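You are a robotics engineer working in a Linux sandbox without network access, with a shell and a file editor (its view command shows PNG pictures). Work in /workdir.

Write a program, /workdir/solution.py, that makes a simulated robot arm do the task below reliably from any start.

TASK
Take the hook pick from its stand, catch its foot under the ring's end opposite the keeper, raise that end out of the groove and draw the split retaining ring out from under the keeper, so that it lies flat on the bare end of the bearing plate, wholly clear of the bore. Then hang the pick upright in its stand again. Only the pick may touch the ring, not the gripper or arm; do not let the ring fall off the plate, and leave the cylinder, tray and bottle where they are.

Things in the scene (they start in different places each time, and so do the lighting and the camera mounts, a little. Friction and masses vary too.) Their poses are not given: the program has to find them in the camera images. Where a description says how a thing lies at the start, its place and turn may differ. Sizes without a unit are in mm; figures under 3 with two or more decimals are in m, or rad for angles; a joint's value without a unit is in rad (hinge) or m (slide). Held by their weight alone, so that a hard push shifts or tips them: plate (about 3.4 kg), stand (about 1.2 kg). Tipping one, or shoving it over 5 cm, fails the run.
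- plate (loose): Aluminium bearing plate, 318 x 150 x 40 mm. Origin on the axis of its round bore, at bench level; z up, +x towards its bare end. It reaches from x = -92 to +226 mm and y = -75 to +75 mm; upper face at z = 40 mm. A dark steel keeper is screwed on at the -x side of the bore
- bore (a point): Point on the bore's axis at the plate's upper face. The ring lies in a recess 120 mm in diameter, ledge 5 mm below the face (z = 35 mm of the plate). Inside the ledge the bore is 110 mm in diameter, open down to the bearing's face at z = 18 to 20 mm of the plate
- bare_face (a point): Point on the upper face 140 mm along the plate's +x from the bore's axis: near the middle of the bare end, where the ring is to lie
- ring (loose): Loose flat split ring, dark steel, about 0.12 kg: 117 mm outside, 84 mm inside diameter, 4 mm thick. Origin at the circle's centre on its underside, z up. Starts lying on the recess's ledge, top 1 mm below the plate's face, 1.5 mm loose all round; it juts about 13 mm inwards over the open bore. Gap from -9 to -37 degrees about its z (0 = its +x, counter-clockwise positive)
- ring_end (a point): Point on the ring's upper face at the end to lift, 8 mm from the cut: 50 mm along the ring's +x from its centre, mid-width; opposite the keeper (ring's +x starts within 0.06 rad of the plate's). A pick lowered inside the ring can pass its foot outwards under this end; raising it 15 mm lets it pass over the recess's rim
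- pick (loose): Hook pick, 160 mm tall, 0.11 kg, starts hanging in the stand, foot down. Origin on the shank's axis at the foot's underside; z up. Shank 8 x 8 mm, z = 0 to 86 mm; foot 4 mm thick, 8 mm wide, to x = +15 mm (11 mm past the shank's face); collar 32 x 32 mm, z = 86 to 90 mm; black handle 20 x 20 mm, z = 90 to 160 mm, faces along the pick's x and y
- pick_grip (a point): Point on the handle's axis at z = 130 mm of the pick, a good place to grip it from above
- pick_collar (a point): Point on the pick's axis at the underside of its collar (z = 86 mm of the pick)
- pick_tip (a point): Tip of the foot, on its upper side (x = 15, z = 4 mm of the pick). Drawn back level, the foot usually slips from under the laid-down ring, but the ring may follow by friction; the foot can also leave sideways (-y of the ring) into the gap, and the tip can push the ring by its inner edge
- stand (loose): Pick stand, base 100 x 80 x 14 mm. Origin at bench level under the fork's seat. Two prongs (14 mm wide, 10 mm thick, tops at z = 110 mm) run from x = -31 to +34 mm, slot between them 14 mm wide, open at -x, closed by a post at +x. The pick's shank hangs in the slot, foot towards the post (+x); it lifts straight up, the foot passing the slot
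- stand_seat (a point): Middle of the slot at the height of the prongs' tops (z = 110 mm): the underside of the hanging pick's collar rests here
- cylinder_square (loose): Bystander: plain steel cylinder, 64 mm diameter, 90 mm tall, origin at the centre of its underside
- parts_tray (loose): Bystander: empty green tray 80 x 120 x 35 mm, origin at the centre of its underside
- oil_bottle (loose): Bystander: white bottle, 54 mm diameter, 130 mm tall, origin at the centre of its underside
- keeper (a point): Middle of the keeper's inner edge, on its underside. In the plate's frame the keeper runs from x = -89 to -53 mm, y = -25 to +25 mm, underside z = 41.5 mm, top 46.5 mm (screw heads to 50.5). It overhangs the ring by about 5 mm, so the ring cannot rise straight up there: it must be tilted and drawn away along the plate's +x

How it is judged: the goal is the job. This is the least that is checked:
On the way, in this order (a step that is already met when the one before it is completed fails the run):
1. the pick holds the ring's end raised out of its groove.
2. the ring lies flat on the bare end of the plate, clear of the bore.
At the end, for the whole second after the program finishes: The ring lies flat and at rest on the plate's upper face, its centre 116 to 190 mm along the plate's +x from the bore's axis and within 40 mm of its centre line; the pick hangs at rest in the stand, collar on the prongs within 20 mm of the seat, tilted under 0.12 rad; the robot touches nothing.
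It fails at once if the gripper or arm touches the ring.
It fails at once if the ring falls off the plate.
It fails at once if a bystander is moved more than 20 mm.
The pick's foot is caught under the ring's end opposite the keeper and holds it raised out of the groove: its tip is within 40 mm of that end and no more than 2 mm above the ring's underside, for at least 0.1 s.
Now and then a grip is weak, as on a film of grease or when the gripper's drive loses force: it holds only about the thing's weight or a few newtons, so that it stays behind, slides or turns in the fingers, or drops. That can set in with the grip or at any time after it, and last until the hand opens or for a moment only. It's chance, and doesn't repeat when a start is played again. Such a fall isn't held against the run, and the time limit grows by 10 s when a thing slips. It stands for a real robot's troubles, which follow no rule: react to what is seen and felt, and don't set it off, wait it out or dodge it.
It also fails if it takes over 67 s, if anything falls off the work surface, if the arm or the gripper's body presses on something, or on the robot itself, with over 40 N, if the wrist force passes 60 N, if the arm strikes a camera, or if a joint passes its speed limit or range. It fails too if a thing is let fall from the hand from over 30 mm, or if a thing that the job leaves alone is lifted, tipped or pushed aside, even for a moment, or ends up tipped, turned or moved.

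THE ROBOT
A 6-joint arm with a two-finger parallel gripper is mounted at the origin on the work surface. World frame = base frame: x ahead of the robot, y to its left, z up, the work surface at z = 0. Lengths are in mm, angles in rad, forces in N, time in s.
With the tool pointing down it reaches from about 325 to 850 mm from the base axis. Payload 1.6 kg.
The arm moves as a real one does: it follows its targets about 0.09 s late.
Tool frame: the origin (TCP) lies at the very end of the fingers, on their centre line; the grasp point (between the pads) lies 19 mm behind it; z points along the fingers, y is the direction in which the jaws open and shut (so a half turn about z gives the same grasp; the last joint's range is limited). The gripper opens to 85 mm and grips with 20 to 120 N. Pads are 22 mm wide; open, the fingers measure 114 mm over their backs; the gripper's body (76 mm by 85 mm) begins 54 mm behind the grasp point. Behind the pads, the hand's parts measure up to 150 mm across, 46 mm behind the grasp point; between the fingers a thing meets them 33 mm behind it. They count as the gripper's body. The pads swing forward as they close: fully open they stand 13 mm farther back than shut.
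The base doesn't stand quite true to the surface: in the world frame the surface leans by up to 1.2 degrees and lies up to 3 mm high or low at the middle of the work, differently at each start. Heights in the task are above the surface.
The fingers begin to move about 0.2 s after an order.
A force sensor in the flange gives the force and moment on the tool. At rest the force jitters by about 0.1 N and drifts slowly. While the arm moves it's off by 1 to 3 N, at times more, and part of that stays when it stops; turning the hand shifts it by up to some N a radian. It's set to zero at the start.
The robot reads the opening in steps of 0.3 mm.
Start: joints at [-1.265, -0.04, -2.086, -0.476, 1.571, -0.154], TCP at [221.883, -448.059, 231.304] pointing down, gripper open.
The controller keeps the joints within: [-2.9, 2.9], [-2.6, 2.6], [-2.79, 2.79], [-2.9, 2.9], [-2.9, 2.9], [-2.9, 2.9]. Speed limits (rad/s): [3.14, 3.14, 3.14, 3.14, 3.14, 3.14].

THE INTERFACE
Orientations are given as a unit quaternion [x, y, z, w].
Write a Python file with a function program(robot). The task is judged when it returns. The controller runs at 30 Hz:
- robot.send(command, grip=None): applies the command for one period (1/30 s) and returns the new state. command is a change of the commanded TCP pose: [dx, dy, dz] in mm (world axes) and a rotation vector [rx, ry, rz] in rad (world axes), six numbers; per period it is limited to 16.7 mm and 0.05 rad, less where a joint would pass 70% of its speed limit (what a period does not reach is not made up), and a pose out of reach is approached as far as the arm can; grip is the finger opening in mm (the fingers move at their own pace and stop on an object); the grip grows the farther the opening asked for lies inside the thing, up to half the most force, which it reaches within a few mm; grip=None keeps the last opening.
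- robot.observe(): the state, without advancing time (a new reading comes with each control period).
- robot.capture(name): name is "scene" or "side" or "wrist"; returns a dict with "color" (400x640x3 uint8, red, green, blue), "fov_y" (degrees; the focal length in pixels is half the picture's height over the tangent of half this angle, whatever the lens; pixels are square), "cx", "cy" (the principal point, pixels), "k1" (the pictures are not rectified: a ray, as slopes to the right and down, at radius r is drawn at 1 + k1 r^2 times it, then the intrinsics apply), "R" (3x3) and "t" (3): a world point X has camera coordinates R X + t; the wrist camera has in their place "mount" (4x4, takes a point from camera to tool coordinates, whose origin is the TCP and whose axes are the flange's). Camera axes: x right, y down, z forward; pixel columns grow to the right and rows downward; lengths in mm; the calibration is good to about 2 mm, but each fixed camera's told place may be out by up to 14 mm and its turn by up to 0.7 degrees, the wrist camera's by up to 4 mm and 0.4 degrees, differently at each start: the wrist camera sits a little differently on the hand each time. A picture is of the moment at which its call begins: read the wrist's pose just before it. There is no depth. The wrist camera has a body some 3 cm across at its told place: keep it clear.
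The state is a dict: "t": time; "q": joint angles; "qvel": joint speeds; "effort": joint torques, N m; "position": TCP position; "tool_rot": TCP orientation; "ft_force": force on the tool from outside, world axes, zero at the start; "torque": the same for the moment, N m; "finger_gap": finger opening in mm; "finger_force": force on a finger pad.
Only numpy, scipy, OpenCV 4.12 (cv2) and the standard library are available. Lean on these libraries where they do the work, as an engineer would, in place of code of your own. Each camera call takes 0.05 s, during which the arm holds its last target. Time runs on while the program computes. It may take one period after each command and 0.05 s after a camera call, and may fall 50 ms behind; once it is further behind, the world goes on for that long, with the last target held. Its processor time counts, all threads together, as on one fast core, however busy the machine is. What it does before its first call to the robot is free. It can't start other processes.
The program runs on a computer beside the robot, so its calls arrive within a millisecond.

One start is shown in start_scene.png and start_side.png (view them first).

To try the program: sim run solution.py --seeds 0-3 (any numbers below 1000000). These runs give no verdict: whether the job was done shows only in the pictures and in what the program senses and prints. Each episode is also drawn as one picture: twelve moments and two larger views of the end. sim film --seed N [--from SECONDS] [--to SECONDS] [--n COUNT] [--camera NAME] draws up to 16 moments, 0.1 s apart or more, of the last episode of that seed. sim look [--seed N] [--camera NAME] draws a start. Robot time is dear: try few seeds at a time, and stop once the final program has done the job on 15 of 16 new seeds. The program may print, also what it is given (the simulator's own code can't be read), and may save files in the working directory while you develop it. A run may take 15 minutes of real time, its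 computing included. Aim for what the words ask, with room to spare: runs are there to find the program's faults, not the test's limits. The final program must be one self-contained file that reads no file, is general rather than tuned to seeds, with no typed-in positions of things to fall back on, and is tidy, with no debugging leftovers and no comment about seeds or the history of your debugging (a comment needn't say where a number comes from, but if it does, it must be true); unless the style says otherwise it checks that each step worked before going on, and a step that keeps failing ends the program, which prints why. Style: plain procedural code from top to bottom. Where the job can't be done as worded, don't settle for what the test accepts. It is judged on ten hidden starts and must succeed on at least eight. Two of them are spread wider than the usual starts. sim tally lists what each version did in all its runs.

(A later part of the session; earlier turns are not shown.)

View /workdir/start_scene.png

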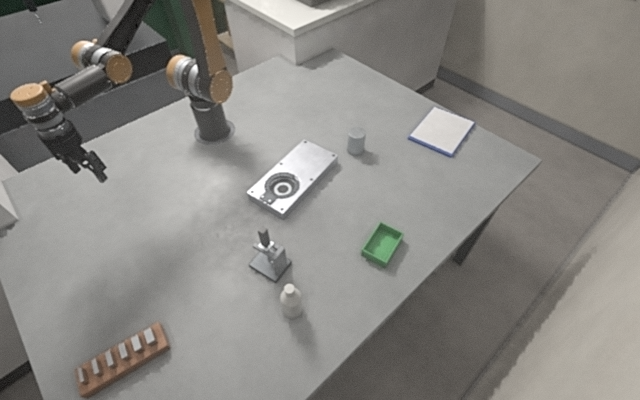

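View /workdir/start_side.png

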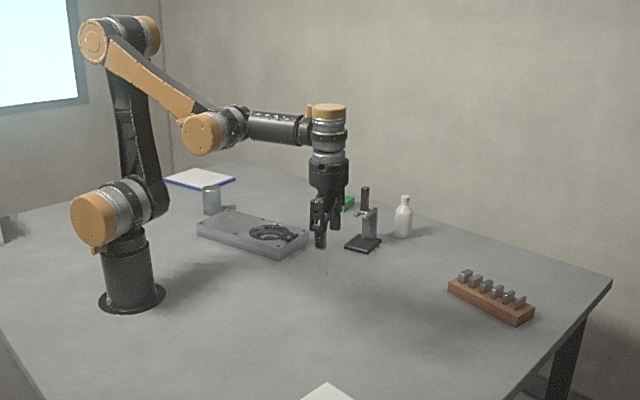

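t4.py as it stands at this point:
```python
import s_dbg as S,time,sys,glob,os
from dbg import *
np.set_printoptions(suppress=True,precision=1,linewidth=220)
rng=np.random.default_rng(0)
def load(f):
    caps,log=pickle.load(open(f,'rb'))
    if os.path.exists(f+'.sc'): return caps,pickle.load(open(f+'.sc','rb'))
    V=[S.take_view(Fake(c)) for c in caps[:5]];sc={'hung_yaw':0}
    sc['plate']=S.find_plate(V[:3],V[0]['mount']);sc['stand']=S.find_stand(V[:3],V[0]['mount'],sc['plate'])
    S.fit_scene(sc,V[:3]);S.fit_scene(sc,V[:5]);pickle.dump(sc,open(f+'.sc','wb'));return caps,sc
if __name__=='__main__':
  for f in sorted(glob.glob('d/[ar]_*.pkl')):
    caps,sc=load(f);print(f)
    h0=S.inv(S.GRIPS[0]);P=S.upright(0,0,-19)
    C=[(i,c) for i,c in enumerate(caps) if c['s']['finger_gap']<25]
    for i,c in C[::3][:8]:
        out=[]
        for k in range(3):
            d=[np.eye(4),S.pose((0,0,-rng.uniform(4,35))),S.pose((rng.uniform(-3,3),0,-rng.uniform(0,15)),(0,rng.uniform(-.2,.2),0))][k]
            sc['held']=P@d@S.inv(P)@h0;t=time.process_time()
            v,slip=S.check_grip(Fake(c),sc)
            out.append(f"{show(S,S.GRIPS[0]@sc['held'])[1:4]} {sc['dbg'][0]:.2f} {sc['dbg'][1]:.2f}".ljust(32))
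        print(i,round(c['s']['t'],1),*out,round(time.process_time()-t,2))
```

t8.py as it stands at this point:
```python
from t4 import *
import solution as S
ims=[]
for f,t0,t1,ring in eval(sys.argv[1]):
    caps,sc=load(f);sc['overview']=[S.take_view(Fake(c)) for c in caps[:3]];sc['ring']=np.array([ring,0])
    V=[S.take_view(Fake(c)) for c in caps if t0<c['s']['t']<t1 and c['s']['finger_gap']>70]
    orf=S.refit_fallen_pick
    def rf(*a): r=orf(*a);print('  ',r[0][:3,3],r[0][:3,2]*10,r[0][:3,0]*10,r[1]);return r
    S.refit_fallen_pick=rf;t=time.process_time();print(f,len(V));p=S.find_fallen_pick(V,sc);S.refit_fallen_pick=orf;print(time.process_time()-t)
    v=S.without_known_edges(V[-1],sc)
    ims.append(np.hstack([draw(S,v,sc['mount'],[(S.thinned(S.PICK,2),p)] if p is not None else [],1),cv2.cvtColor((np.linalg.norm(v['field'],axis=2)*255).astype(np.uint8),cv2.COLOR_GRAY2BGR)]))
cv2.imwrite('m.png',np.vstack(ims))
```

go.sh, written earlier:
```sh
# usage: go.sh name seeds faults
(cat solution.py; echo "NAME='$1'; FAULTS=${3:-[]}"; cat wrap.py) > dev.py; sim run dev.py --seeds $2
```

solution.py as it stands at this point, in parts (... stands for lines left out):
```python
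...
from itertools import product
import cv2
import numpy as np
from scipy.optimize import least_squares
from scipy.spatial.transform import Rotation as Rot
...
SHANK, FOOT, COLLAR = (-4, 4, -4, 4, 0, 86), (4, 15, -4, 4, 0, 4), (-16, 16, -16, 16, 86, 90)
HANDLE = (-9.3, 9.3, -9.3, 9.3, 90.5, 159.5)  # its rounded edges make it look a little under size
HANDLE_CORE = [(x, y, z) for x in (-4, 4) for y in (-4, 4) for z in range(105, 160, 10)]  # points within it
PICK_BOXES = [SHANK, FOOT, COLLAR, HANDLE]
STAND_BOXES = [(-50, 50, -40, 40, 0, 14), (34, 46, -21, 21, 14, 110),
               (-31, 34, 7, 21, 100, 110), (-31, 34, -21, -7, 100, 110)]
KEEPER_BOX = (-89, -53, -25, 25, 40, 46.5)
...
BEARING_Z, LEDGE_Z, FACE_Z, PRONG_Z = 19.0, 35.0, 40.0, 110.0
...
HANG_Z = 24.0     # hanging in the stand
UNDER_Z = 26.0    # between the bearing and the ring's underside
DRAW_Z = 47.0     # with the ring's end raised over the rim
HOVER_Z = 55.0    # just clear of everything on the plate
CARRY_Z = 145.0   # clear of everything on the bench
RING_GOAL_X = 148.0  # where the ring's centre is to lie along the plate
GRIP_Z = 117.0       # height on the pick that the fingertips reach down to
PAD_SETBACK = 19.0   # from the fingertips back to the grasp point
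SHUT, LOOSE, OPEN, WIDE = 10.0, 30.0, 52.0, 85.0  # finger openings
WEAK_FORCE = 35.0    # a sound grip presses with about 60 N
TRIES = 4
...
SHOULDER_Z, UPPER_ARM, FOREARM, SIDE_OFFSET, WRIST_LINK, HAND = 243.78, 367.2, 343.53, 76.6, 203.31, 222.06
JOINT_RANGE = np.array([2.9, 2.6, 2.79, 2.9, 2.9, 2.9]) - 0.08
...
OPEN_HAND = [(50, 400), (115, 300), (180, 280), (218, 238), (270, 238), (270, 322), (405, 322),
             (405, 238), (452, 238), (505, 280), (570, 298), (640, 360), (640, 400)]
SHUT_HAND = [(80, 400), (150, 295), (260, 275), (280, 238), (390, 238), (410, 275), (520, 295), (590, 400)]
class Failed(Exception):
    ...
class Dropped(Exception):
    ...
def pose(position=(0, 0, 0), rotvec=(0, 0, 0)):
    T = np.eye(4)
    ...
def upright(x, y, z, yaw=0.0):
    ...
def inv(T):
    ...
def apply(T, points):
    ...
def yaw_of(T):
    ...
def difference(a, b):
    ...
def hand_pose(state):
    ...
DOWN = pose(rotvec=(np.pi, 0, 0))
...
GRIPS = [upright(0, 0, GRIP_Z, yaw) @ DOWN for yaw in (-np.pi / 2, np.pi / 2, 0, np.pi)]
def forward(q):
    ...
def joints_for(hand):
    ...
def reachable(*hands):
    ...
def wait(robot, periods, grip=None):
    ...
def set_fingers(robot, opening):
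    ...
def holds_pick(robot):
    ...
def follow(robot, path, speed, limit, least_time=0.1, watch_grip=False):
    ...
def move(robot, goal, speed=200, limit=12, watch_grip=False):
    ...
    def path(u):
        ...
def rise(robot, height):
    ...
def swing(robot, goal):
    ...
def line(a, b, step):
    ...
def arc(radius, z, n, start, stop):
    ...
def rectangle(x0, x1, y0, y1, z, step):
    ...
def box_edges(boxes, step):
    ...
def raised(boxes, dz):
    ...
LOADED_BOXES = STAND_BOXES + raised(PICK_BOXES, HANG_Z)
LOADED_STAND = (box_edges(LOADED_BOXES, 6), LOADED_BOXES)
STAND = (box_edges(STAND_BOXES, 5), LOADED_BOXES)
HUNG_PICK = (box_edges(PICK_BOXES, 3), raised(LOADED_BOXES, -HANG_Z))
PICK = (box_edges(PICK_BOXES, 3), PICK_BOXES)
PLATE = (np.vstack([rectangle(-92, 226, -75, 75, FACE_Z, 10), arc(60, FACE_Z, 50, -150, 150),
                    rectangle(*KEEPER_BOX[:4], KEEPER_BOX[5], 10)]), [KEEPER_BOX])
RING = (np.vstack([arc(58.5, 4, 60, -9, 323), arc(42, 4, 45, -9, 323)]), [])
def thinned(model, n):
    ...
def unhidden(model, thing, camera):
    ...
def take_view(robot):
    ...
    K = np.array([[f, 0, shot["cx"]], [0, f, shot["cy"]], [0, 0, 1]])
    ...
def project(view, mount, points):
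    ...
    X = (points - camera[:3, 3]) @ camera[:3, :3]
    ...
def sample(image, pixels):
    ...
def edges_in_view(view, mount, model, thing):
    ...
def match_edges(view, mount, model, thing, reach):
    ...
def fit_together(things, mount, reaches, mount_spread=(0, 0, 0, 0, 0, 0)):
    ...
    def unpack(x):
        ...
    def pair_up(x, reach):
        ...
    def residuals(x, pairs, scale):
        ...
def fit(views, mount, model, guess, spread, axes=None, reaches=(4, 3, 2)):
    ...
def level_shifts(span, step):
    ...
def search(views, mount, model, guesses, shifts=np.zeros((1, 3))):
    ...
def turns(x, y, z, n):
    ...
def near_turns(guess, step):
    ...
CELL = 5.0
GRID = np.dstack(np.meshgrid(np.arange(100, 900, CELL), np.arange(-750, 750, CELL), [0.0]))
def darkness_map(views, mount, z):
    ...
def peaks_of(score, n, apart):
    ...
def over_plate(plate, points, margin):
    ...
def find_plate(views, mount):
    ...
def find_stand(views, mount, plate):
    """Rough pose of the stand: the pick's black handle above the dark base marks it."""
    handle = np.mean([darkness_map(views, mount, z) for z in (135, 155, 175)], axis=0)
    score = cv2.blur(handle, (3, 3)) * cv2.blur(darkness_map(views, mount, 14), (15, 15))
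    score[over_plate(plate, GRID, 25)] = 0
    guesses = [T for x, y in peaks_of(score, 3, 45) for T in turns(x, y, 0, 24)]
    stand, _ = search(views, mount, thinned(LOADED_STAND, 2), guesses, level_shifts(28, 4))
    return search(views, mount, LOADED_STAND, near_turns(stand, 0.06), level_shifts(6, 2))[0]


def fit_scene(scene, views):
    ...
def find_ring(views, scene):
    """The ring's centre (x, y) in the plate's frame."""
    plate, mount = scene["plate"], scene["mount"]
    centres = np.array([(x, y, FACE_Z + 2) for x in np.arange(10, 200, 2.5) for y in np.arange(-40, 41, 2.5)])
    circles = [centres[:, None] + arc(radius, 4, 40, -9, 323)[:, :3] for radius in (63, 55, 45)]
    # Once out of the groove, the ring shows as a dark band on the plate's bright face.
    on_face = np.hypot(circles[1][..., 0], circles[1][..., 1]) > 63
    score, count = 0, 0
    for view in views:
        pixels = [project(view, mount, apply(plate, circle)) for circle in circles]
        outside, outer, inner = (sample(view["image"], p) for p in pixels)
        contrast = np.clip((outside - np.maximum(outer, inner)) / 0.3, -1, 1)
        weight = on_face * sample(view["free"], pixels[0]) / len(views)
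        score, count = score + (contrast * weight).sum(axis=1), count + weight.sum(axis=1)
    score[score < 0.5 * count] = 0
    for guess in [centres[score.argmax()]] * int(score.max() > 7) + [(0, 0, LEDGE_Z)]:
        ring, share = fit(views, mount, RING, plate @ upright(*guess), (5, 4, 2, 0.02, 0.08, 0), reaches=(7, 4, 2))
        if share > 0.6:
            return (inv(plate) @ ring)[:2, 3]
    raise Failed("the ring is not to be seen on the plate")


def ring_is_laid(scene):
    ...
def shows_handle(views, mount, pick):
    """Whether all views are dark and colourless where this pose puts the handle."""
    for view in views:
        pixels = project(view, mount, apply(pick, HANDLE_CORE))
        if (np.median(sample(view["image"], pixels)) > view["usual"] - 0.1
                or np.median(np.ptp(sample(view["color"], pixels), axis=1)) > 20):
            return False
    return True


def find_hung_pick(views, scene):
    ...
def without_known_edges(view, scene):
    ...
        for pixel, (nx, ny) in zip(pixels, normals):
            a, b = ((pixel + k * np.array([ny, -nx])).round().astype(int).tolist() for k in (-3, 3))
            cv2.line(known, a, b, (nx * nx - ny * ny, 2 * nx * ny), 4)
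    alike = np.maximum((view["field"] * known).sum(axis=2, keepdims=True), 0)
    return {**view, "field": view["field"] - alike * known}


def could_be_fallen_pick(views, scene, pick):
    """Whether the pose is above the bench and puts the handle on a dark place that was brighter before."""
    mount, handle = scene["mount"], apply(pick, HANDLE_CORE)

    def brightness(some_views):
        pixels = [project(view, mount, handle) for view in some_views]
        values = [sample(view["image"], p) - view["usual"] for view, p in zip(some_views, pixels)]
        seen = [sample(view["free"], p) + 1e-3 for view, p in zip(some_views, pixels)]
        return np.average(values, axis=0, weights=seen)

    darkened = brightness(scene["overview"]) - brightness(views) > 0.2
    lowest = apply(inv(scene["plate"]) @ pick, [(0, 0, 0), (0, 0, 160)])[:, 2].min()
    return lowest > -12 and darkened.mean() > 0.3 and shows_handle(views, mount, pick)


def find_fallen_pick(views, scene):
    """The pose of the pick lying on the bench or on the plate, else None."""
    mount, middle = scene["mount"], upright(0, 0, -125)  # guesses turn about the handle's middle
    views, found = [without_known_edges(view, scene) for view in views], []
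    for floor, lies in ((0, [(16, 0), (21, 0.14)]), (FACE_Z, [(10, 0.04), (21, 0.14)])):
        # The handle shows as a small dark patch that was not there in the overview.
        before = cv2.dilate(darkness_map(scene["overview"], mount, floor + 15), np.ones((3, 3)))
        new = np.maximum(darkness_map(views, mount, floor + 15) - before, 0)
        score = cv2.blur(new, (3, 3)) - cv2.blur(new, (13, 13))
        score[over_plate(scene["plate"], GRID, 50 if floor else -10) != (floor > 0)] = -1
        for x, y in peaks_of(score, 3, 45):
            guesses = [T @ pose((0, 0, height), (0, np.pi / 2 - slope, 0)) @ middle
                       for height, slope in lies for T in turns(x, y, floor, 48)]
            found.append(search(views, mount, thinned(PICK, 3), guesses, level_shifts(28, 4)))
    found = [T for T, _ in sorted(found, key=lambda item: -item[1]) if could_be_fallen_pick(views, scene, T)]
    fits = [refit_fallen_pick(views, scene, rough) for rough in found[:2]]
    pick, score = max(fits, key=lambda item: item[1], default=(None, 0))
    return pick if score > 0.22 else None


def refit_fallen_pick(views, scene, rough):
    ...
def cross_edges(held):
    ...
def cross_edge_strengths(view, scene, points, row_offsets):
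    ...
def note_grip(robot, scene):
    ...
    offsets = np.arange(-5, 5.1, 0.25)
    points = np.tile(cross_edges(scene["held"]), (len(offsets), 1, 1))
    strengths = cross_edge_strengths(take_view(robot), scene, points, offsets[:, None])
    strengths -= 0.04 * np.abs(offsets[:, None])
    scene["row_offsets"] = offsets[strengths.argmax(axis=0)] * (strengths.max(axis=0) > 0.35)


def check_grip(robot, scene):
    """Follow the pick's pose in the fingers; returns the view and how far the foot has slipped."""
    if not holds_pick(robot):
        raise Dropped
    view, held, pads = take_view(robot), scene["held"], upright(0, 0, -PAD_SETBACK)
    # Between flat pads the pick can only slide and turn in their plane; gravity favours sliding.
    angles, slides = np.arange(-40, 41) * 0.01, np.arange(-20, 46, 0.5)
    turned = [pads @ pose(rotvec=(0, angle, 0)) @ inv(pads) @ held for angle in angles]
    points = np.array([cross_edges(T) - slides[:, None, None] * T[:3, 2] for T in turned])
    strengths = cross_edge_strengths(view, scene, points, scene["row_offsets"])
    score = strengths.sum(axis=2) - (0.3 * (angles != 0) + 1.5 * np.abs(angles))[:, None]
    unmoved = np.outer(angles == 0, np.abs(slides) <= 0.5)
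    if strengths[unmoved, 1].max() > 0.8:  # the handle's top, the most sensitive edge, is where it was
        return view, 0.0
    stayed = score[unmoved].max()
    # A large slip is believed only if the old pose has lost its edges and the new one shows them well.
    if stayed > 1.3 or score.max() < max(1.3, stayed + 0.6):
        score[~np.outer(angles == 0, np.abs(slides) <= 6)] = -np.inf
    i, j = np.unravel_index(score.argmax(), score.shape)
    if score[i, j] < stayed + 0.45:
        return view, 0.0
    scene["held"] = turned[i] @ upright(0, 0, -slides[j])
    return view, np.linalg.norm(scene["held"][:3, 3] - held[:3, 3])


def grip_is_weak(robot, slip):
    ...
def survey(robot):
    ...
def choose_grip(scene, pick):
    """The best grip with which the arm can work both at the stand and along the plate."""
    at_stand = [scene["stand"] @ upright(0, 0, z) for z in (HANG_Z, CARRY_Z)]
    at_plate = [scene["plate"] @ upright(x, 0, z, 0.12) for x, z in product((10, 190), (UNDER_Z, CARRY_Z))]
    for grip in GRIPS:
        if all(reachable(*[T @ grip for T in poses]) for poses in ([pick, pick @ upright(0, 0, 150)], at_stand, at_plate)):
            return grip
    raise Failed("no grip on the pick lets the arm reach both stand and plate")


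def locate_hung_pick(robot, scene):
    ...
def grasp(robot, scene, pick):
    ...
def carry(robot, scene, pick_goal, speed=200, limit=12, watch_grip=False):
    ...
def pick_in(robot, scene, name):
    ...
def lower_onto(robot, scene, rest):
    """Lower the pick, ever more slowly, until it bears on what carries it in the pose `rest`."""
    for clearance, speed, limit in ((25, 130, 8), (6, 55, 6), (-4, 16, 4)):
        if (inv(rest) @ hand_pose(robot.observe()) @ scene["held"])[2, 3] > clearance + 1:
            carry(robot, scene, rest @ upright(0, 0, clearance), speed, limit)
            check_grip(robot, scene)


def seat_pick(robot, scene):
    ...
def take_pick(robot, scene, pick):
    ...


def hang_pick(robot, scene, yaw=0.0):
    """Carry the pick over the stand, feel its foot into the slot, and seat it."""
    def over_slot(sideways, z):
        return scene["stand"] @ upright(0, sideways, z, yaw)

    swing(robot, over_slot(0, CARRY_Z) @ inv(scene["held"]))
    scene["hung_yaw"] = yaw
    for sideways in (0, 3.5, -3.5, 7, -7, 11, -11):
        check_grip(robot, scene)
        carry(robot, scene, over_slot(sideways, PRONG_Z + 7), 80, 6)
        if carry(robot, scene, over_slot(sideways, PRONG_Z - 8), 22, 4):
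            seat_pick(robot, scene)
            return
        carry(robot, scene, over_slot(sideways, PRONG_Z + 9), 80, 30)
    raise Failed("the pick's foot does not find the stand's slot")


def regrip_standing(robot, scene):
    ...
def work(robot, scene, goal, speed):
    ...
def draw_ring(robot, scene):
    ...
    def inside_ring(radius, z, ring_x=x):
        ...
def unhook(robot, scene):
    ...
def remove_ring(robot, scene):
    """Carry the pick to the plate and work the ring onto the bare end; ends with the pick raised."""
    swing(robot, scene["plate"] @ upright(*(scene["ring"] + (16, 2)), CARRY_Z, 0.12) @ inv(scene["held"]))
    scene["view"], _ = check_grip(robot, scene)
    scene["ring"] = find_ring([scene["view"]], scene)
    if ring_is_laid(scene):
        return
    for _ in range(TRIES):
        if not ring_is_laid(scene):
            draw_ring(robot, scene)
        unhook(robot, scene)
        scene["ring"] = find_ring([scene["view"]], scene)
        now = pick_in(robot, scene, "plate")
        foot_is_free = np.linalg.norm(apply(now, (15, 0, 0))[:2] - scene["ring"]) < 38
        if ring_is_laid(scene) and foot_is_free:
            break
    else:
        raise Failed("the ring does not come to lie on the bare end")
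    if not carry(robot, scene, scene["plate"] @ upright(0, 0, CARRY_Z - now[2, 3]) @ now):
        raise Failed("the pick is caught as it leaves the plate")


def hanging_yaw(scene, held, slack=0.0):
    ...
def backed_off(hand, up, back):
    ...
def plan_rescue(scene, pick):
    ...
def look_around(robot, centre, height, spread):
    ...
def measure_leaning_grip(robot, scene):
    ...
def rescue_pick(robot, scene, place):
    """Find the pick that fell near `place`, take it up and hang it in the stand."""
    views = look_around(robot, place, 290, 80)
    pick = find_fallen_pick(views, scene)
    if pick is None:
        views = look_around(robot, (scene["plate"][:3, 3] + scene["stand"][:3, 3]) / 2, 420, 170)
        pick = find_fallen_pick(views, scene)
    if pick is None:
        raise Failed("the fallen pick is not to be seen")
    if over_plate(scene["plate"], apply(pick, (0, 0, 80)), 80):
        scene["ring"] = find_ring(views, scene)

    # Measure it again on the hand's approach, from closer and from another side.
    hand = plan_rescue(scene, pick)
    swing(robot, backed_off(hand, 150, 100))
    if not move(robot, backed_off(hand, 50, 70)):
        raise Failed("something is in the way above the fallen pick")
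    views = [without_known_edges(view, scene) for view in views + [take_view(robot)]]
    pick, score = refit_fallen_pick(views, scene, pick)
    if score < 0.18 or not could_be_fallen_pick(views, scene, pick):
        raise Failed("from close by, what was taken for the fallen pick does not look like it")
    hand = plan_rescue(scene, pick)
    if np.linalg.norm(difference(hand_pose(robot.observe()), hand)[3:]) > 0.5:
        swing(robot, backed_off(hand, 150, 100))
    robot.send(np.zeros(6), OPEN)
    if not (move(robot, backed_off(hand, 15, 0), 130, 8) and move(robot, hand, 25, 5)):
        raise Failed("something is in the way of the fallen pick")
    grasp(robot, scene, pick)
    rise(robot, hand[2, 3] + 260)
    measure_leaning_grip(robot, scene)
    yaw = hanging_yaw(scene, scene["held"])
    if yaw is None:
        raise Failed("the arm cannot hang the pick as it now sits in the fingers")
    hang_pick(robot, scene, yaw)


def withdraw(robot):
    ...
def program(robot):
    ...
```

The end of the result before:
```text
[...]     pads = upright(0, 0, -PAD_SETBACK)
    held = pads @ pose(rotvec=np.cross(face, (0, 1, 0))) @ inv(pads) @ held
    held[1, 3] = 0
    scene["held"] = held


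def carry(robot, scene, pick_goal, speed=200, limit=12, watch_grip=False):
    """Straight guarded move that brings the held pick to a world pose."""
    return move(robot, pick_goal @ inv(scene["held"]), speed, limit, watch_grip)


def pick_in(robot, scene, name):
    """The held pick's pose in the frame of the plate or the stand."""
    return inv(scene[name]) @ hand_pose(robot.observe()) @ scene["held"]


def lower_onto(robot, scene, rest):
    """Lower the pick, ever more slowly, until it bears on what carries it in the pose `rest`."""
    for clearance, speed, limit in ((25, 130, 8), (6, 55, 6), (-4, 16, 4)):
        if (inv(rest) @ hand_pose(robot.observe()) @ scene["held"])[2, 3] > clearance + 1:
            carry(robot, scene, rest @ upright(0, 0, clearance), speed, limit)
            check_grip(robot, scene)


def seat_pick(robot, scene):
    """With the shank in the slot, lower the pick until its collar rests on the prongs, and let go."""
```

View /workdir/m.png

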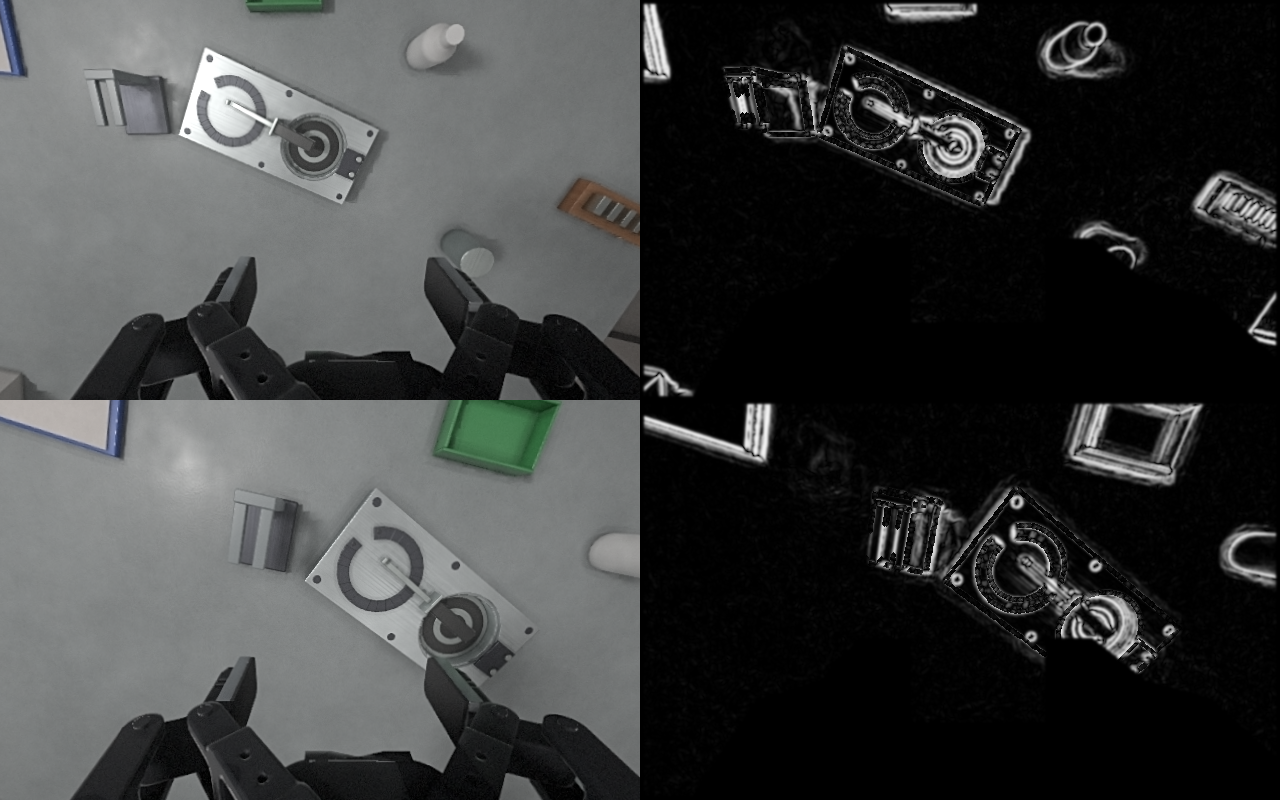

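```bash
cd /workdir; python3 - <<'E'
s=open('solution.py').read()
a=s.index('def could_be_fallen_pick');b=s.index('def find_fallen_pick')
s=s[:a]+'''def could_be_fallen_pick(views, scene, pick):
    """Whether the pose is outside bench and plate, shows a handle, and looked different in the overview."""
    mount, axis = scene["mount"], apply(pick, [(0, 0, z) for z in range(0, 160, 4)])

    def brightness(some_views):
        pixels = [project(view, mount, axis) for view in some_views]
        values = [sample(view["image"], p) - view["usual"] for view, p in zip(some_views, pixels)]
        seen = [sample(view["free"], p) + 1e-3 for view, p in zip(some_views, pixels)]
        return np.average(values, axis=0, weights=seen)

    changed = np.abs(brightness(scene["overview"]) - brightness(views)) > 0.2
    local = apply(inv(scene["plate"]), axis)
    in_bore = np.hypot(local[:, 0], local[:, 1]) < 60
    floor = np.where(in_bore, BEARING_Z, over_plate(scene["plate"], axis, -5) * FACE_Z)
    return (local[:, 2] > floor - 12).all() and changed.mean() > 0.2 and shows_handle(views, mount, pick)


'''+s[b:]
s=s.replace('''    for floor, lies in ((0, [(16, 0), (21, 0.14)]), (FACE_Z, [(10, 0.04), (21, 0.14)])):
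        # The handle shows as a small dark patch that was not there in the overview.
''','''    # Each way of lying is the height of the handle's middle and the slope up from the foot.
    for floor, lies in ((0, [(16, 0), (21, 0.14)]), (FACE_Z, [(10, 0.04), (21, 0.14)])):
        # The handle shows as a small dark patch that was not there in the overview, unless it is over the bore.
''').replace('''        for x, y in peaks_of(score, 3, 45):
            guesses = [T @''','''        over_bore = list(apply(scene["plate"], [(28, 0, 0), (-28, 0, 0)])[:, :2]) if floor else []
        for x, y in peaks_of(score, 3, 45) + over_bore:
            guesses = [T @''').replace("score > 0.22 else","score > 0.19 else").replace("if score < 0.18 or","if score < 0.16 or")
s=s.replace('cv2.blur(handle, (3, 3)) * cv2.blur(darkness_map(views, mount, 14), (15, 15))','cv2.blur(handle, (3, 3)) * (0.3 + cv2.blur(darkness_map(views, mount, 14), (15, 15)))')
s=s.replace('''(np.median(sample(view["image"], pixels)) > view["usual"] - 0.1''','''(np.percentile(sample(view["image"], pixels), 35) > view["usual"] - 0.1''')
s=s.replace('''    for guess in [centres[score.argmax()]] * int(score.max() > 7) + [(0, 0, LEDGE_Z)]:
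''','''    in_groove = (0, 0, LEDGE_Z)
    for guess in (centres[score.argmax()], in_groove) if score.max() > 7 else (in_groove,):
''')
s=s.replace('''    for grip in GRIPS:
        if all(reachable(*[T @ grip for T in poses]) for poses in ([pick, pick @ upright(0, 0, 150)], at_stand, at_plate)):''','''    at_pick = [pick, pick @ upright(0, 0, 150)]
    for grip in GRIPS:
        if all(reachable(*[T @ grip for T in poses]) for poses in (at_pick, at_stand, at_plate)):''')
s=s.replace('''    swing(robot, over_slot(0, CARRY_Z) @''','''    check_grip(robot, scene)
    swing(robot, over_slot(0, CARRY_Z) @''')
s=s.replace('''    swing(robot, scene["plate"] @ upright(*(scene["ring"]''','''    check_grip(robot, scene)
    swing(robot, scene["plate"] @ upright(*(scene["ring"]''')
open('solution.py','w').write(s)
E
rm -f d/*.sc
cat > t11.py <<'E'
from t4 import *
import solution as S
seen=set()
for f in sorted(glob.glob('d/?_*.pkl')):
    if f[4:] in seen: continue
    seen.add(f[4:]);caps,_=pickle.load(open(f,'rb'));V=[S.take_view(Fake(c)) for c in caps[:5]];sc={'hung_yaw':0};M=V[0]['mount']
    op=S.peaks_of;oft=S.fit_together;rec=[];sh=[]
    def pk(s,n,a): r=op(s,n,a);rec.append((np.array(r),[s[(S.GRID[...,0]==x)&(S.GRID[...,1]==y)][0] for x,y in r]));return r
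    def ft(*a): r=oft(*a);sh.extend(r[2]);return r
    S.peaks_of=pk;S.fit_together=ft
    sc['plate']=S.find_plate(V[:3],M);sc['stand']=S.find_stand(V[:3],M,sc['plate']);S.fit_scene(sc,V[:3]);S.find_ring(V[:3],sc);S.fit_scene(sc,V);p=S.find_hung_pick(V[3:],sc)
    S.peaks_of=op;S.fit_together=oft
    dark=[np.percentile(S.sample(v['image'],S.project(v,sc['mount'],S.apply(p,S.HANDLE_CORE))),35)-v['usual'] for v in V[3:]]
    print(f,*[(np.linalg.norm(r[0]-sc[n][:2,3],axis=1).round().tolist(),np.round(np.array(r[1],float),2).tolist()) for r,n in zip(rec,('plate','stand'))],np.round(sh,2).tolist(),np.round(np.array(dark,float),2).tolist())
E
OMP_NUM_THREADS=1 python3 t11.py;  OMP_NUM_THREADS=1 python3 t8.py "[('d/g_384610.pkl',28.5,31.6,153.4),('d/g_384610.pkl',24.4,28,153.4),('d/c_412762.pkl',13,15.6,0),('d/d_422046.pkl',32.3,35,150),('d/e_382976.pkl',12.6,15,0),('d/f_364009.pkl',14,16.5,0),('d/d_422046.pkl',29.1,32,150)]"
```

```text
d/a_390311.pkl ([4.0, 159.0, 348.0], [2.08, 0.88, 0.32]) ([3.0, 414.0, 61.0], [0.94, 0.39, 0.37]) [0.97, 0.91, 0.94, 0.97, 0.9, 0.98] [-0.75, -0.91]
d/a_393473.pkl ([4.0, 318.0, 104.0], [2.22, 0.71, 0.28]) ([30.0, 75.0, 1058.0], [0.73, 0.6, 0.28]) [0.99, 0.95, 0.97, 0.99, 0.94, 0.98] [-0.82, -0.98]
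d/a_402082.pkl ([2.0, 322.0, 147.0], [2.23, 0.81, 0.4]) ([17.0, 98.0, 968.0], [0.63, 0.48, 0.33]) [1.0, 0.96, 0.98, 0.94, 0.81, 0.98] [-0.57, -0.72]
d/a_418284.pkl ([3.0, 355.0, 239.0], [1.56, 0.41, 0.27]) ([6.0, 43.0, 408.0], [0.65, 0.29, 0.25]) [1.0, 0.9, 0.96, 1.0, 0.9, 0.98] [-0.48, -0.66]
d/b_412164.pkl ([0.0, 258.0, 372.0], [2.36, 0.9, 0.28]) ([9.0, 421.0, 82.0], [0.94, 0.32, 0.31]) [0.95, 0.95, 0.97, 0.94, 0.91, 1.0] [-0.61, -0.68]
d/c_412762.pkl ([3.0, 404.0, 302.0], [2.29, 1.04, 0.44]) ([5.0, 798.0, 773.0], [0.98, 0.33, 0.29]) [0.99, 0.91, 0.98, 0.99, 0.92, 0.99] [-0.55, -0.75]
d/d_369844.pkl ([2.0, 369.0, 481.0], [2.49, 0.7, 0.36]) ([12.0, 57.0, 1168.0], [1.0, 0.59, 0.59]) [0.99, 0.9, 0.97, 0.99, 0.9, 0.94] [-0.58, -0.6]
d/d_422046.pkl ([5.0, 347.0, 435.0], [1.85, 0.49, 0.37]) ([7.0, 55.0, 71.0], [1.05, 0.48, 0.41]) [1.0, 0.92, 0.97, 1.0, 0.9, 0.96] [-0.41, -0.5]
d/e_382976.pkl ([5.0, 305.0, 575.0], [2.45, 0.75, 0.44]) ([5.0, 53.0, 947.0], [0.78, 0.61, 0.29]) [1.0, 0.93, 0.97, 1.0, 0.94, 1.0] [-0.7, -0.68]
d/e_442560.pkl ([6.0, 348.0, 326.0], [2.15, 0.52, 0.4]) ([4.0, 50.0, 74.0], [1.05, 0.7, 0.33]) [0.98, 0.95, 0.98, 0.98, 0.93, 0.99] [-0.61, -0.78]
d/f_364009.pkl ([1.0, 203.0, 387.0], [2.12, 0.61, 0.34]) ([4.0, 49.0, 795.0], [1.04, 0.47, 0.3]) [0.99, 0.94, 0.98, 0.98, 0.95, 0.96] [-0.62, -0.84]
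d/g_384610.pkl ([5.0, 286.0, 130.0], [1.77, 0.71, 0.24]) ([30.0, 1061.0, 1039.0], [0.49, 0.3, 0.3]) [1.0, 0.96, 0.97, 1.0, 0.96, 0.99] [-0.53, -0.64]
d/r_388458.pkl ([3.0, 403.0, 147.0], [2.04, 0.6, 0.26]) ([7.0, 52.0, 1002.0], [1.04, 0.7, 0.25]) [0.98, 0.91, 0.96, 0.99, 0.92, 0.9] [-0.49, -0.53]
d/r_396834.pkl ([1.0, 197.0, 477.0], [2.41, 0.52, 0.4]) ([8.0, 54.0, 80.0], [0.96, 0.59, 0.34]) [0.99, 0.89, 0.98, 0.99, 0.91, 0.97] [-0.53, -0.64]
d/g_384610.pkl 2
   [610.  157.8  47.8] [-2.1 -9.7  1.2] [-0.4 -1.1 -9.9] 0.21575218358183879
   [609.7 158.   47.5] [-2.  -9.7  1.2] [-0.5 -1.1 -9.9] 0.21411842133211503
5.077465021000001
d/g_384610.pkl 2
   [610.1 156.3  45.5] [-2.1 -9.7  1.4] [0.1 1.4 9.9] 0.20719375122815123
   [758.5 156.5  20.3] [ 2.6 -9.6  0.5] [  0.8  -0.3 -10. ] 0.1455085672540826
5.5477963930000005
d/c_412762.pkl 2
   [528.1  23.9  41.3] [-3.  -9.4  1.6] [-1.6 -1.1 -9.8] 0.2888325155867521
   [537.   25.3  56. ] [-3.8 -9.3 -0.2] [-9.2  3.7  1.5] 0.2804889201222329
5.340671091999997
d/d_422046.pkl 2
   [ 477.  -132.9    0.8] [-2.5 -9.5  2. ] [-0.6 -1.9 -9.8] 0.34537303983101914
   [657.1 -39.6  37.4] [-3.7 -9.3  0.5] [  0.1  -0.6 -10. ] 0.06724119417906158
5.660013847000002
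d/e_382976.pkl 2
   [ 478.8 -242.8   -2.6] [-0.5  9.8  2.1] [10.   0.4  0.2] 0.34159138466736483
   [ 477.2 -237.4   -5. ] [-0.2  9.5  3.1] [-0.3  3.  -9.5] 0.35095133410464013
5.600026071999999
d/f_364009.pkl 2
   [ 487.2 -254.2   39.9] [-6.4  7.7  0.6] [7.7 6.4 0.3] 0.3294441853454067
   [ 373.9 -123.1   23.6] [ 6.1 -7.7  1.5] [ 0.4 -1.6 -9.9] 0.16928747963910767
5.137144976000002
d/d_422046.pkl 2
   [ 530.1 -219.4   -0.9] [9.7 2.1 1.2] [-2.2  9.8  0.4] 0.13036781088318036
   [ 699.4 -197.3   50.9] [-8.1  5.7  1.2] [-5.8 -8.  -1.2] 0.09066154944458293
5.087812788999997
```

```bash
cd /workdir; sed -i 's/guesses = \[T for x, y in peaks_of(score, 3, 45) for T in turns(x, y, 0, 24)\]/guesses = [T for x, y in peaks_of(score, 4, 55) for T in turns(x, y, 0, 24)]/; s/thinned(LOADED_STAND, 2), guesses, level_shifts(28, 4)/thinned(LOADED_STAND, 2), guesses, level_shifts(44, 4)/' solution.py; bash go.sh h 13 "[('unhook',2.2,0.3,26)]" | grep -v -e drawn; sed -n '/^def seat_pick/,$p' solution.py
```

```text
seed 13: ran (44.21 s, 2.36 s of it while the program computed)
  peaks (forces smoothed over 0.04 s; joint_speed as a share of its limit): {'wrist_N': 3.55, 'joint_speed': 0.59}
  printed:
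    4.8   fit_scene (True, array([576.4,  -2.1,   1. ,   0.4,  -0.4,  81.2]), array([564.5, 313.6,   4.6,   1. ,   0.4,  16.1]))
    4.9   find_ring [0.3 0.6]
    7.5   fit_scene (True, array([572.7,  -0.4,   1.9,   0.6,  -0.4,  81.2]), array([561.3, 315. ,   5.7,   1. ,   0.5,  16.2]))
    7.5   find_hung_pick [-1.5 -0.5 23.9 -0.4  0.3  0.6]
    7.5 > take_pick
    10.9 > remove_ring
    12.6   find_ring [ 0.2 -0.1]
    18.0   find_ring [89.5  1.6]
    19.1   find_ring [148.9   2.2]
    19.1 > unhook
    21.0   find_ring [153.2   2.1]
    21.6 > hang_pick
    The pick has slipped out of the fingers.
    22.4 > rescue_pick
    25.2   refit_fallen_pick (array([550.9, 158.3,  49.6]), array([-0.9, -9.9,  1. ]), array([-10. ,   0.9,   0.1]), np.float64(0.29922075456976566))
    25.3   refit_fallen_pick (array([550.9, 158.3,  49.6]), array([-0.9, -9.9,  1. ]), array([-10. ,   0.9,   0.1]), np.float64(0.2976937865850519))
    25.3   find_ring [153.2   2.3]
    28.2   refit_fallen_pick (array([551.6, 158.2,  49.8]), array([-1. , -9.9,  0.9]), array([-10. ,   1. ,  -0.1]), np.float64(0.315557232194575))
    32.1 > hang_pick
    39.0   follow ('stopped', array([563.8, 314.4, 144.5]))
    42.9   find_hung_pick [-0.3 -1.3 23.9  0.   0.2 -0.5]
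    Done: the ring lies on the bare end and the pick hangs in its stand.
    tag 384610
1 run
def seat_pick(robot, scene):
    """With the shank in the slot, lower the pick until its collar rests on the prongs, and let go."""
    sideways = pick_in(robot, scene, "stand")[1, 3]
    lower_onto(robot, scene, scene["stand"] @ upright(0, sideways, HANG_Z, scene["hung_yaw"]))
    if pick_in(robot, scene, "stand")[2, 3] > HANG_Z + 15:
        raise Failed("the pick sticks in the stand's slot")
    set_fingers(robot, OPEN)


def take_pick(robot, scene, pick):
    """Grip the hanging pick and lift it out of the slot; returns False, with it hung again, if it slips."""
    grip = scene["grip"] = choose_grip(scene, pick)
    if np.linalg.norm(difference(hand_pose(robot.observe()), pick @ grip)[3:]) > 0.5:
        swing(robot, pick @ upright(0, 0, 90) @ grip)
    robot.send(np.zeros(6), OPEN)
    if not (move(robot, pick @ upright(0, 0, 8) @ grip, 110, 8) and move(robot, pick @ grip, 30, 8)):
        raise Failed("the fingers met something on their way to the handle")
    grasp(robot, scene, pick)
    note_grip(robot, scene)
    for lift in (20, 70):
        lifted = carry(robot, scene, pick @ upright(0, 0, lift), 120, 8, watch_grip=True)
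        if grip_is_weak(robot, check_grip(robot, scene)[1]) or not lifted:
            print("The grip on the pick is poor: putting it back to grip it again.")
            seat_pick(robot, scene)
            return False
    if not carry(robot, scene, pick @ upright(0, 0, CARRY_Z - HANG_Z), 150, 8):
        raise Failed("the pick catches in the stand")
    return True


def hang_pick(robot, scene, yaw=0.0):
    """Carry the pick over the stand, feel its foot into the slot, and seat it."""
    def over_slot(sideways, z):
        return scene["stand"] @ upright(0, sideways, z, yaw)

    check_grip(robot, scene)
    swing(robot, over_slot(0, CARRY_Z) @ inv(scene["held"]))
    scene["hung_yaw"] = yaw
    for sideways in (0, 3.5, -3.5, 7, -7, 11, -11):
        check_grip(robot, scene)
        carry(robot, scene, over_slot(sideways, PRONG_Z + 7), 80, 6)
        if carry(robot, scene, over_slot(sideways, PRONG_Z - 8), 22, 4):
            seat_pick(robot, scene)
            return
        carry(robot, scene, over_slot(sideways, PRONG_Z + 9), 80, 30)
    raise Failed("the pick's foot does not find the stand's slot")


def regrip_standing(robot, scene):
    """Stand the pick on its foot where it is over the plate, ease the fingers, and grip it afresh."""
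    print("The grip on the pick is poor: standing it down to grip it again.")
    now = pick_in(robot, scene, "plate")
    x, y, z = now[:3, 3]
    tip = np.hypot(*apply(now, (15, 0, 0))[:2])
    floor = FACE_Z if tip > 60 else LEDGE_Z if tip > 55 else BEARING_Z
    standing = scene["plate"] @ upright(x, y, floor, yaw_of(now))
    if now[2, 2] < np.cos(0.03):
        carry(robot, scene, standing @ upright(0, 0, max(z - floor, 2)), 60, 8)
    lower_onto(robot, scene, standing)
    set_fingers(robot, LOOSE)
    move(robot, standing @ scene["grip"], 100, 6)
    grasp(robot, scene, standing)
    check_grip(robot, scene)


def work(robot, scene, goal, speed):
    """Bring the pick to a pose in the plate's frame, renewing a poor grip; returns False if blocked."""
    for _ in range(TRIES):
        arrived = carry(robot, scene, scene["plate"] @ goal, speed, 9, watch_grip=True)
        scene["view"], slip = check_grip(robot, scene)
        if grip_is_weak(robot, slip):
            regrip_standing(robot, scene)
        elif arrived and not slip:
            return True
        now = pick_in(robot, scene, "plate")
        if now[2, 3] < goal[2, 3] - 1:  # regain the height before going on
            carry(robot, scene, scene["plate"] @ upright(0, 0, goal[2, 3] - now[2, 3]) @ now, 40, 9)
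    return False


def draw_ring(robot, scene):
    """From above the ring: hook it, or push it if it is already out, and draw it onto the bare end."""
    x, y = scene["ring"]
    in_groove = x < 7
    heading = 0.12 if in_groove else 0.25  # a little to the side away from the ring's gap

    def inside_ring(radius, z, ring_x=x):
        return upright(ring_x, y, z, heading) @ upright(radius, 0, 0)

    if not work(robot, scene, inside_ring(16, HOVER_Z), 170):
        return
    scene["plate"], share = fit([scene["view"]], scene["mount"], PLATE, scene["plate"], (3, 3, 1.5, 0.004, 0.004, 0.02))
    if share < 0.6:
        raise Failed("the plate is not where it was")
    if in_groove:
        radius, z = 38, DRAW_Z
        steps = [(inside_ring(16, UNDER_Z), 50), (inside_ring(36, UNDER_Z), 35), (inside_ring(37, z), 40)]
    else:
        radius, z = 32, FACE_Z + 1.5
        steps = [(inside_ring(16, z), 20)]
    steps += [(inside_ring(radius, z, ring_x), speed)
              for ring_x, speed in ((35, 35), (90, 60), (RING_GOAL_X, 70)) if ring_x > x]
    for goal, speed in steps:
        if not work(robot, scene, goal, speed):
            print("The pick is blocked: backing out.")
            return
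        if goal[0, 3] > 100:  # by now the ring should show well on the plate's face
            scene["ring"] = find_ring([scene["view"]], scene)
            if scene["ring"][0] < goal[0, 3] - 60:
                print("The ring has not come along: backing out.")
                return


def unhook(robot, scene):
    """Slope the foot so that the ring slides off it, draw it back and lift it clear."""
    now = pick_in(robot, scene, "plate")
    x, y, z = now[:3, 3]
    yaw = yaw_of(now)
    level = upright(x, y, np.clip(z, UNDER_Z, FACE_Z + 3.5), yaw)
    sloped = level @ pose((13, 0, 0), (0, 0.25, 0)) @ upright(-15, 0, 0)  # about the foot's tip
    back = upright(-27 * np.cos(yaw), -27 * np.sin(yaw), 0)
    clear = back @ upright(x, y, HOVER_Z + 8, yaw)
    for goal in (sloped, back @ sloped, clear):
        if not work(robot, scene, goal, 70):
            raise Failed("the pick cannot be drawn back from the ring")


def remove_ring(robot, scene):
    """Carry the pick to the plate and work the ring onto the bare end; ends with the pick raised."""
    check_grip(robot, scene)
    swing(robot, scene["plate"] @ upright(*(scene["ring"] + (16, 2)), CARRY_Z, 0.12) @ inv(scene["held"]))
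    scene["view"], _ = check_grip(robot, scene)
    scene["ring"] = find_ring([scene["view"]], scene)
    if ring_is_laid(scene):
        return
    for _ in range(TRIES):
        if not ring_is_laid(scene):
            draw_ring(robot, scene)
        unhook(robot, scene)
        scene["ring"] = find_ring([scene["view"]], scene)
        now = pick_in(robot, scene, "plate")
        foot_is_free = np.linalg.norm(apply(now, (15, 0, 0))[:2] - scene["ring"]) < 38
        if ring_is_laid(scene) and foot_is_free:
            break
    else:
        raise Failed("the ring does not come to lie on the bare end")
    if not carry(robot, scene, scene["plate"] @ upright(0, 0, CARRY_Z - now[2, 3]) @ now):
        raise Failed("the pick is caught as it leaves the plate")


def hanging_yaw(scene, held, slack=0.0):
    """A turn of the pick in the stand, foot along the slot, that the arm reaches with this grip; else None."""
    for yaw in (0.0, np.pi):
        if reachable(*[scene["stand"] @ upright(0, 0, z, yaw) @ inv(held) @ pose(rotvec=(0, angle, 0))
                       for z in (HANG_Z, CARRY_Z) for angle in (-slack, slack)]):
            return yaw
    return None


def backed_off(hand, up, back):
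    return upright(0, 0, up) @ hand @ upright(0, 0, -back)


def plan_rescue(scene, pick):
    """A hand pose on the lying pick's handle from which the arm can also hang it."""
    on_plate = over_plate(scene["plate"], apply(pick, (0, 0, 130)), 20)
    floor = FACE_Z + 4 if on_plate else 0  # on the plate, stay above the ring
    face_up = max((pick @ T for T in turns(0, 0, 0, 4)), key=lambda T: T[2, 0])  # its +x is the upper face
    # The fingers lean to point partly towards the foot, so that the hand is not level when it hangs the pick.
    for slack, lean, flip in product((0.05, 0), (0.75, 0.6, 0.45, 0.3), (np.pi, 0)):
        hand = face_up @ pose((0, 0, 130), (0, -np.pi / 2 - lean, 0)) @ upright(0, 0, PAD_SETBACK, flip)
        pad_corners = apply(inv(scene["plate"]) @ hand, [(-11, 0, 0), (11, 0, 0)])
        hand = pose(face_up[:3, 0] * max(floor + 4 - pad_corners[:, 2].min(), 0)) @ hand
        camera_is_clear = (hand @ scene["mount"])[2, 3] > floor + 80
        if (camera_is_clear and reachable(hand, backed_off(hand, 150, 100), backed_off(hand, 260, 0))
                and hanging_yaw(scene, inv(hand) @ pick, slack) is not None):
            return hand
    raise Failed("the fallen pick lies where the arm cannot both grip it and hang it")


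def look_around(robot, centre, height, spread):
    """Views of a place on the bench from both sides."""
    radius, yaw = np.clip(np.hypot(*centre[:2]) - 50, 380, 680), np.arctan2(centre[1], centre[0])
    goals = [upright(0, 0, height, yaw) @ upright(radius, side, 0) @ DOWN for side in (-spread, spread)]
    views = []
    for goal in sorted(goals, key=lambda T: np.linalg.norm(T[:3, 3] - robot.observe()["position"])):
        swing(robot, goal)
        views.append(take_view(robot))
    return views


def measure_leaning_grip(robot, scene):
    """With the pick held up side-on to the camera, measure its pose in the fingers and its foot's side."""
    view = take_view(robot)
    pads, expected = view["hand"] @ upright(0, 0, -PAD_SETBACK), view["hand"] @ scene["held"]
    guesses = [pads @ pose(rotvec=(0, angle, 0)) @ inv(pads) @ expected @ side
               for angle in (-0.05, 0, 0.05) for side in turns(0, 0, 0, 4)]
    shifts = level_shifts(6, 1.5)[:, [0, 2, 1]] @ pads[:3, :3].T  # within the plane of the pads
    pick, _ = search([view], scene["mount"], PICK, guesses, shifts)
    pick, _ = fit([view], scene["mount"], PICK, pick, (2, 0.5, 2, 0.005, 0.04, 0.005), pads)
    scene["held"] = inv(view["hand"]) @ pick
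    note_grip(robot, scene)


def rescue_pick(robot, scene, place):
    """Find the pick that fell near `place`, take it up and hang it in the stand."""
    views = look_around(robot, place, 290, 80)
    pick = find_fallen_pick(views, scene)
    if pick is None:
        views = look_around(robot, (scene["plate"][:3, 3] + scene["stand"][:3, 3]) / 2, 420, 170)
        pick = find_fallen_pick(views, scene)
    if pick is None:
        raise Failed("the fallen pick is not to be seen")
    if over_plate(scene["plate"], apply(pick, (0, 0, 80)), 80):
        scene["ring"] = find_ring(views, scene)

    # Measure it again on the hand's approach, from closer and from another side.
    hand = plan_rescue(scene, pick)
    swing(robot, backed_off(hand, 150, 100))
    if not move(robot, backed_off(hand, 50, 70)):
        raise Failed("something is in the way above the fallen pick")
    views = [without_known_edges(view, scene) for view in views + [take_view(robot)]]
    pick, score = refit_fallen_pick(views, scene, pick)
    if score < 0.16 or not could_be_fallen_pick(views, scene, pick):
        raise Failed("from close by, what was taken for the fallen pick does not look like it")
    hand = plan_rescue(scene, pick)
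    if np.linalg.norm(difference(hand_pose(robot.observe()), hand)[3:]) > 0.5:
        swing(robot, backed_off(hand, 150, 100))
    robot.send(np.zeros(6), OPEN)
    if not (move(robot, backed_off(hand, 15, 0), 130, 8) and move(robot, hand, 25, 5)):
        raise Failed("something is in the way of the fallen pick")
    grasp(robot, scene, pick)
    rise(robot, hand[2, 3] + 260)
    measure_leaning_grip(robot, scene)
    yaw = hanging_yaw(scene, scene["held"])
    if yaw is None:
        raise Failed("the arm cannot hang the pick as it now sits in the fingers")
    hang_pick(robot, scene, yaw)


def withdraw(robot):
    """Lift the empty hand clear of the hanging pick's handle, then open it wide."""
    rise(robot, 215)
    set_fingers(robot, WIDE)


def program(robot):
    try:
        scene = survey(robot)
        fell_at = scene["stand"][:3, 3]
        for _ in range(2 * TRIES):
            try:
                by_stand = np.linalg.norm((fell_at - scene["stand"][:3, 3])[:2]) < 40
                pick = locate_hung_pick(robot, scene) if by_stand else None
                if pick is None:
                    rescue_pick(robot, scene, fell_at)
                elif ring_is_laid(scene):
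                    print("Done: the ring lies on the bare end and the pick hangs in its stand.")
                    return
                elif take_pick(robot, scene, pick):
                    remove_ring(robot, scene)
                    hang_pick(robot, scene)
                fell_at = scene["stand"][:3, 3]
            except Dropped:
                print("The pick has slipped out of the fingers.")
                fell_at = np.array(robot.observe()["position"])
            withdraw(robot)
        raise Failed("the pick keeps slipping")
    except Failed as reason:
        print(f"Stopped: {reason}.")
```

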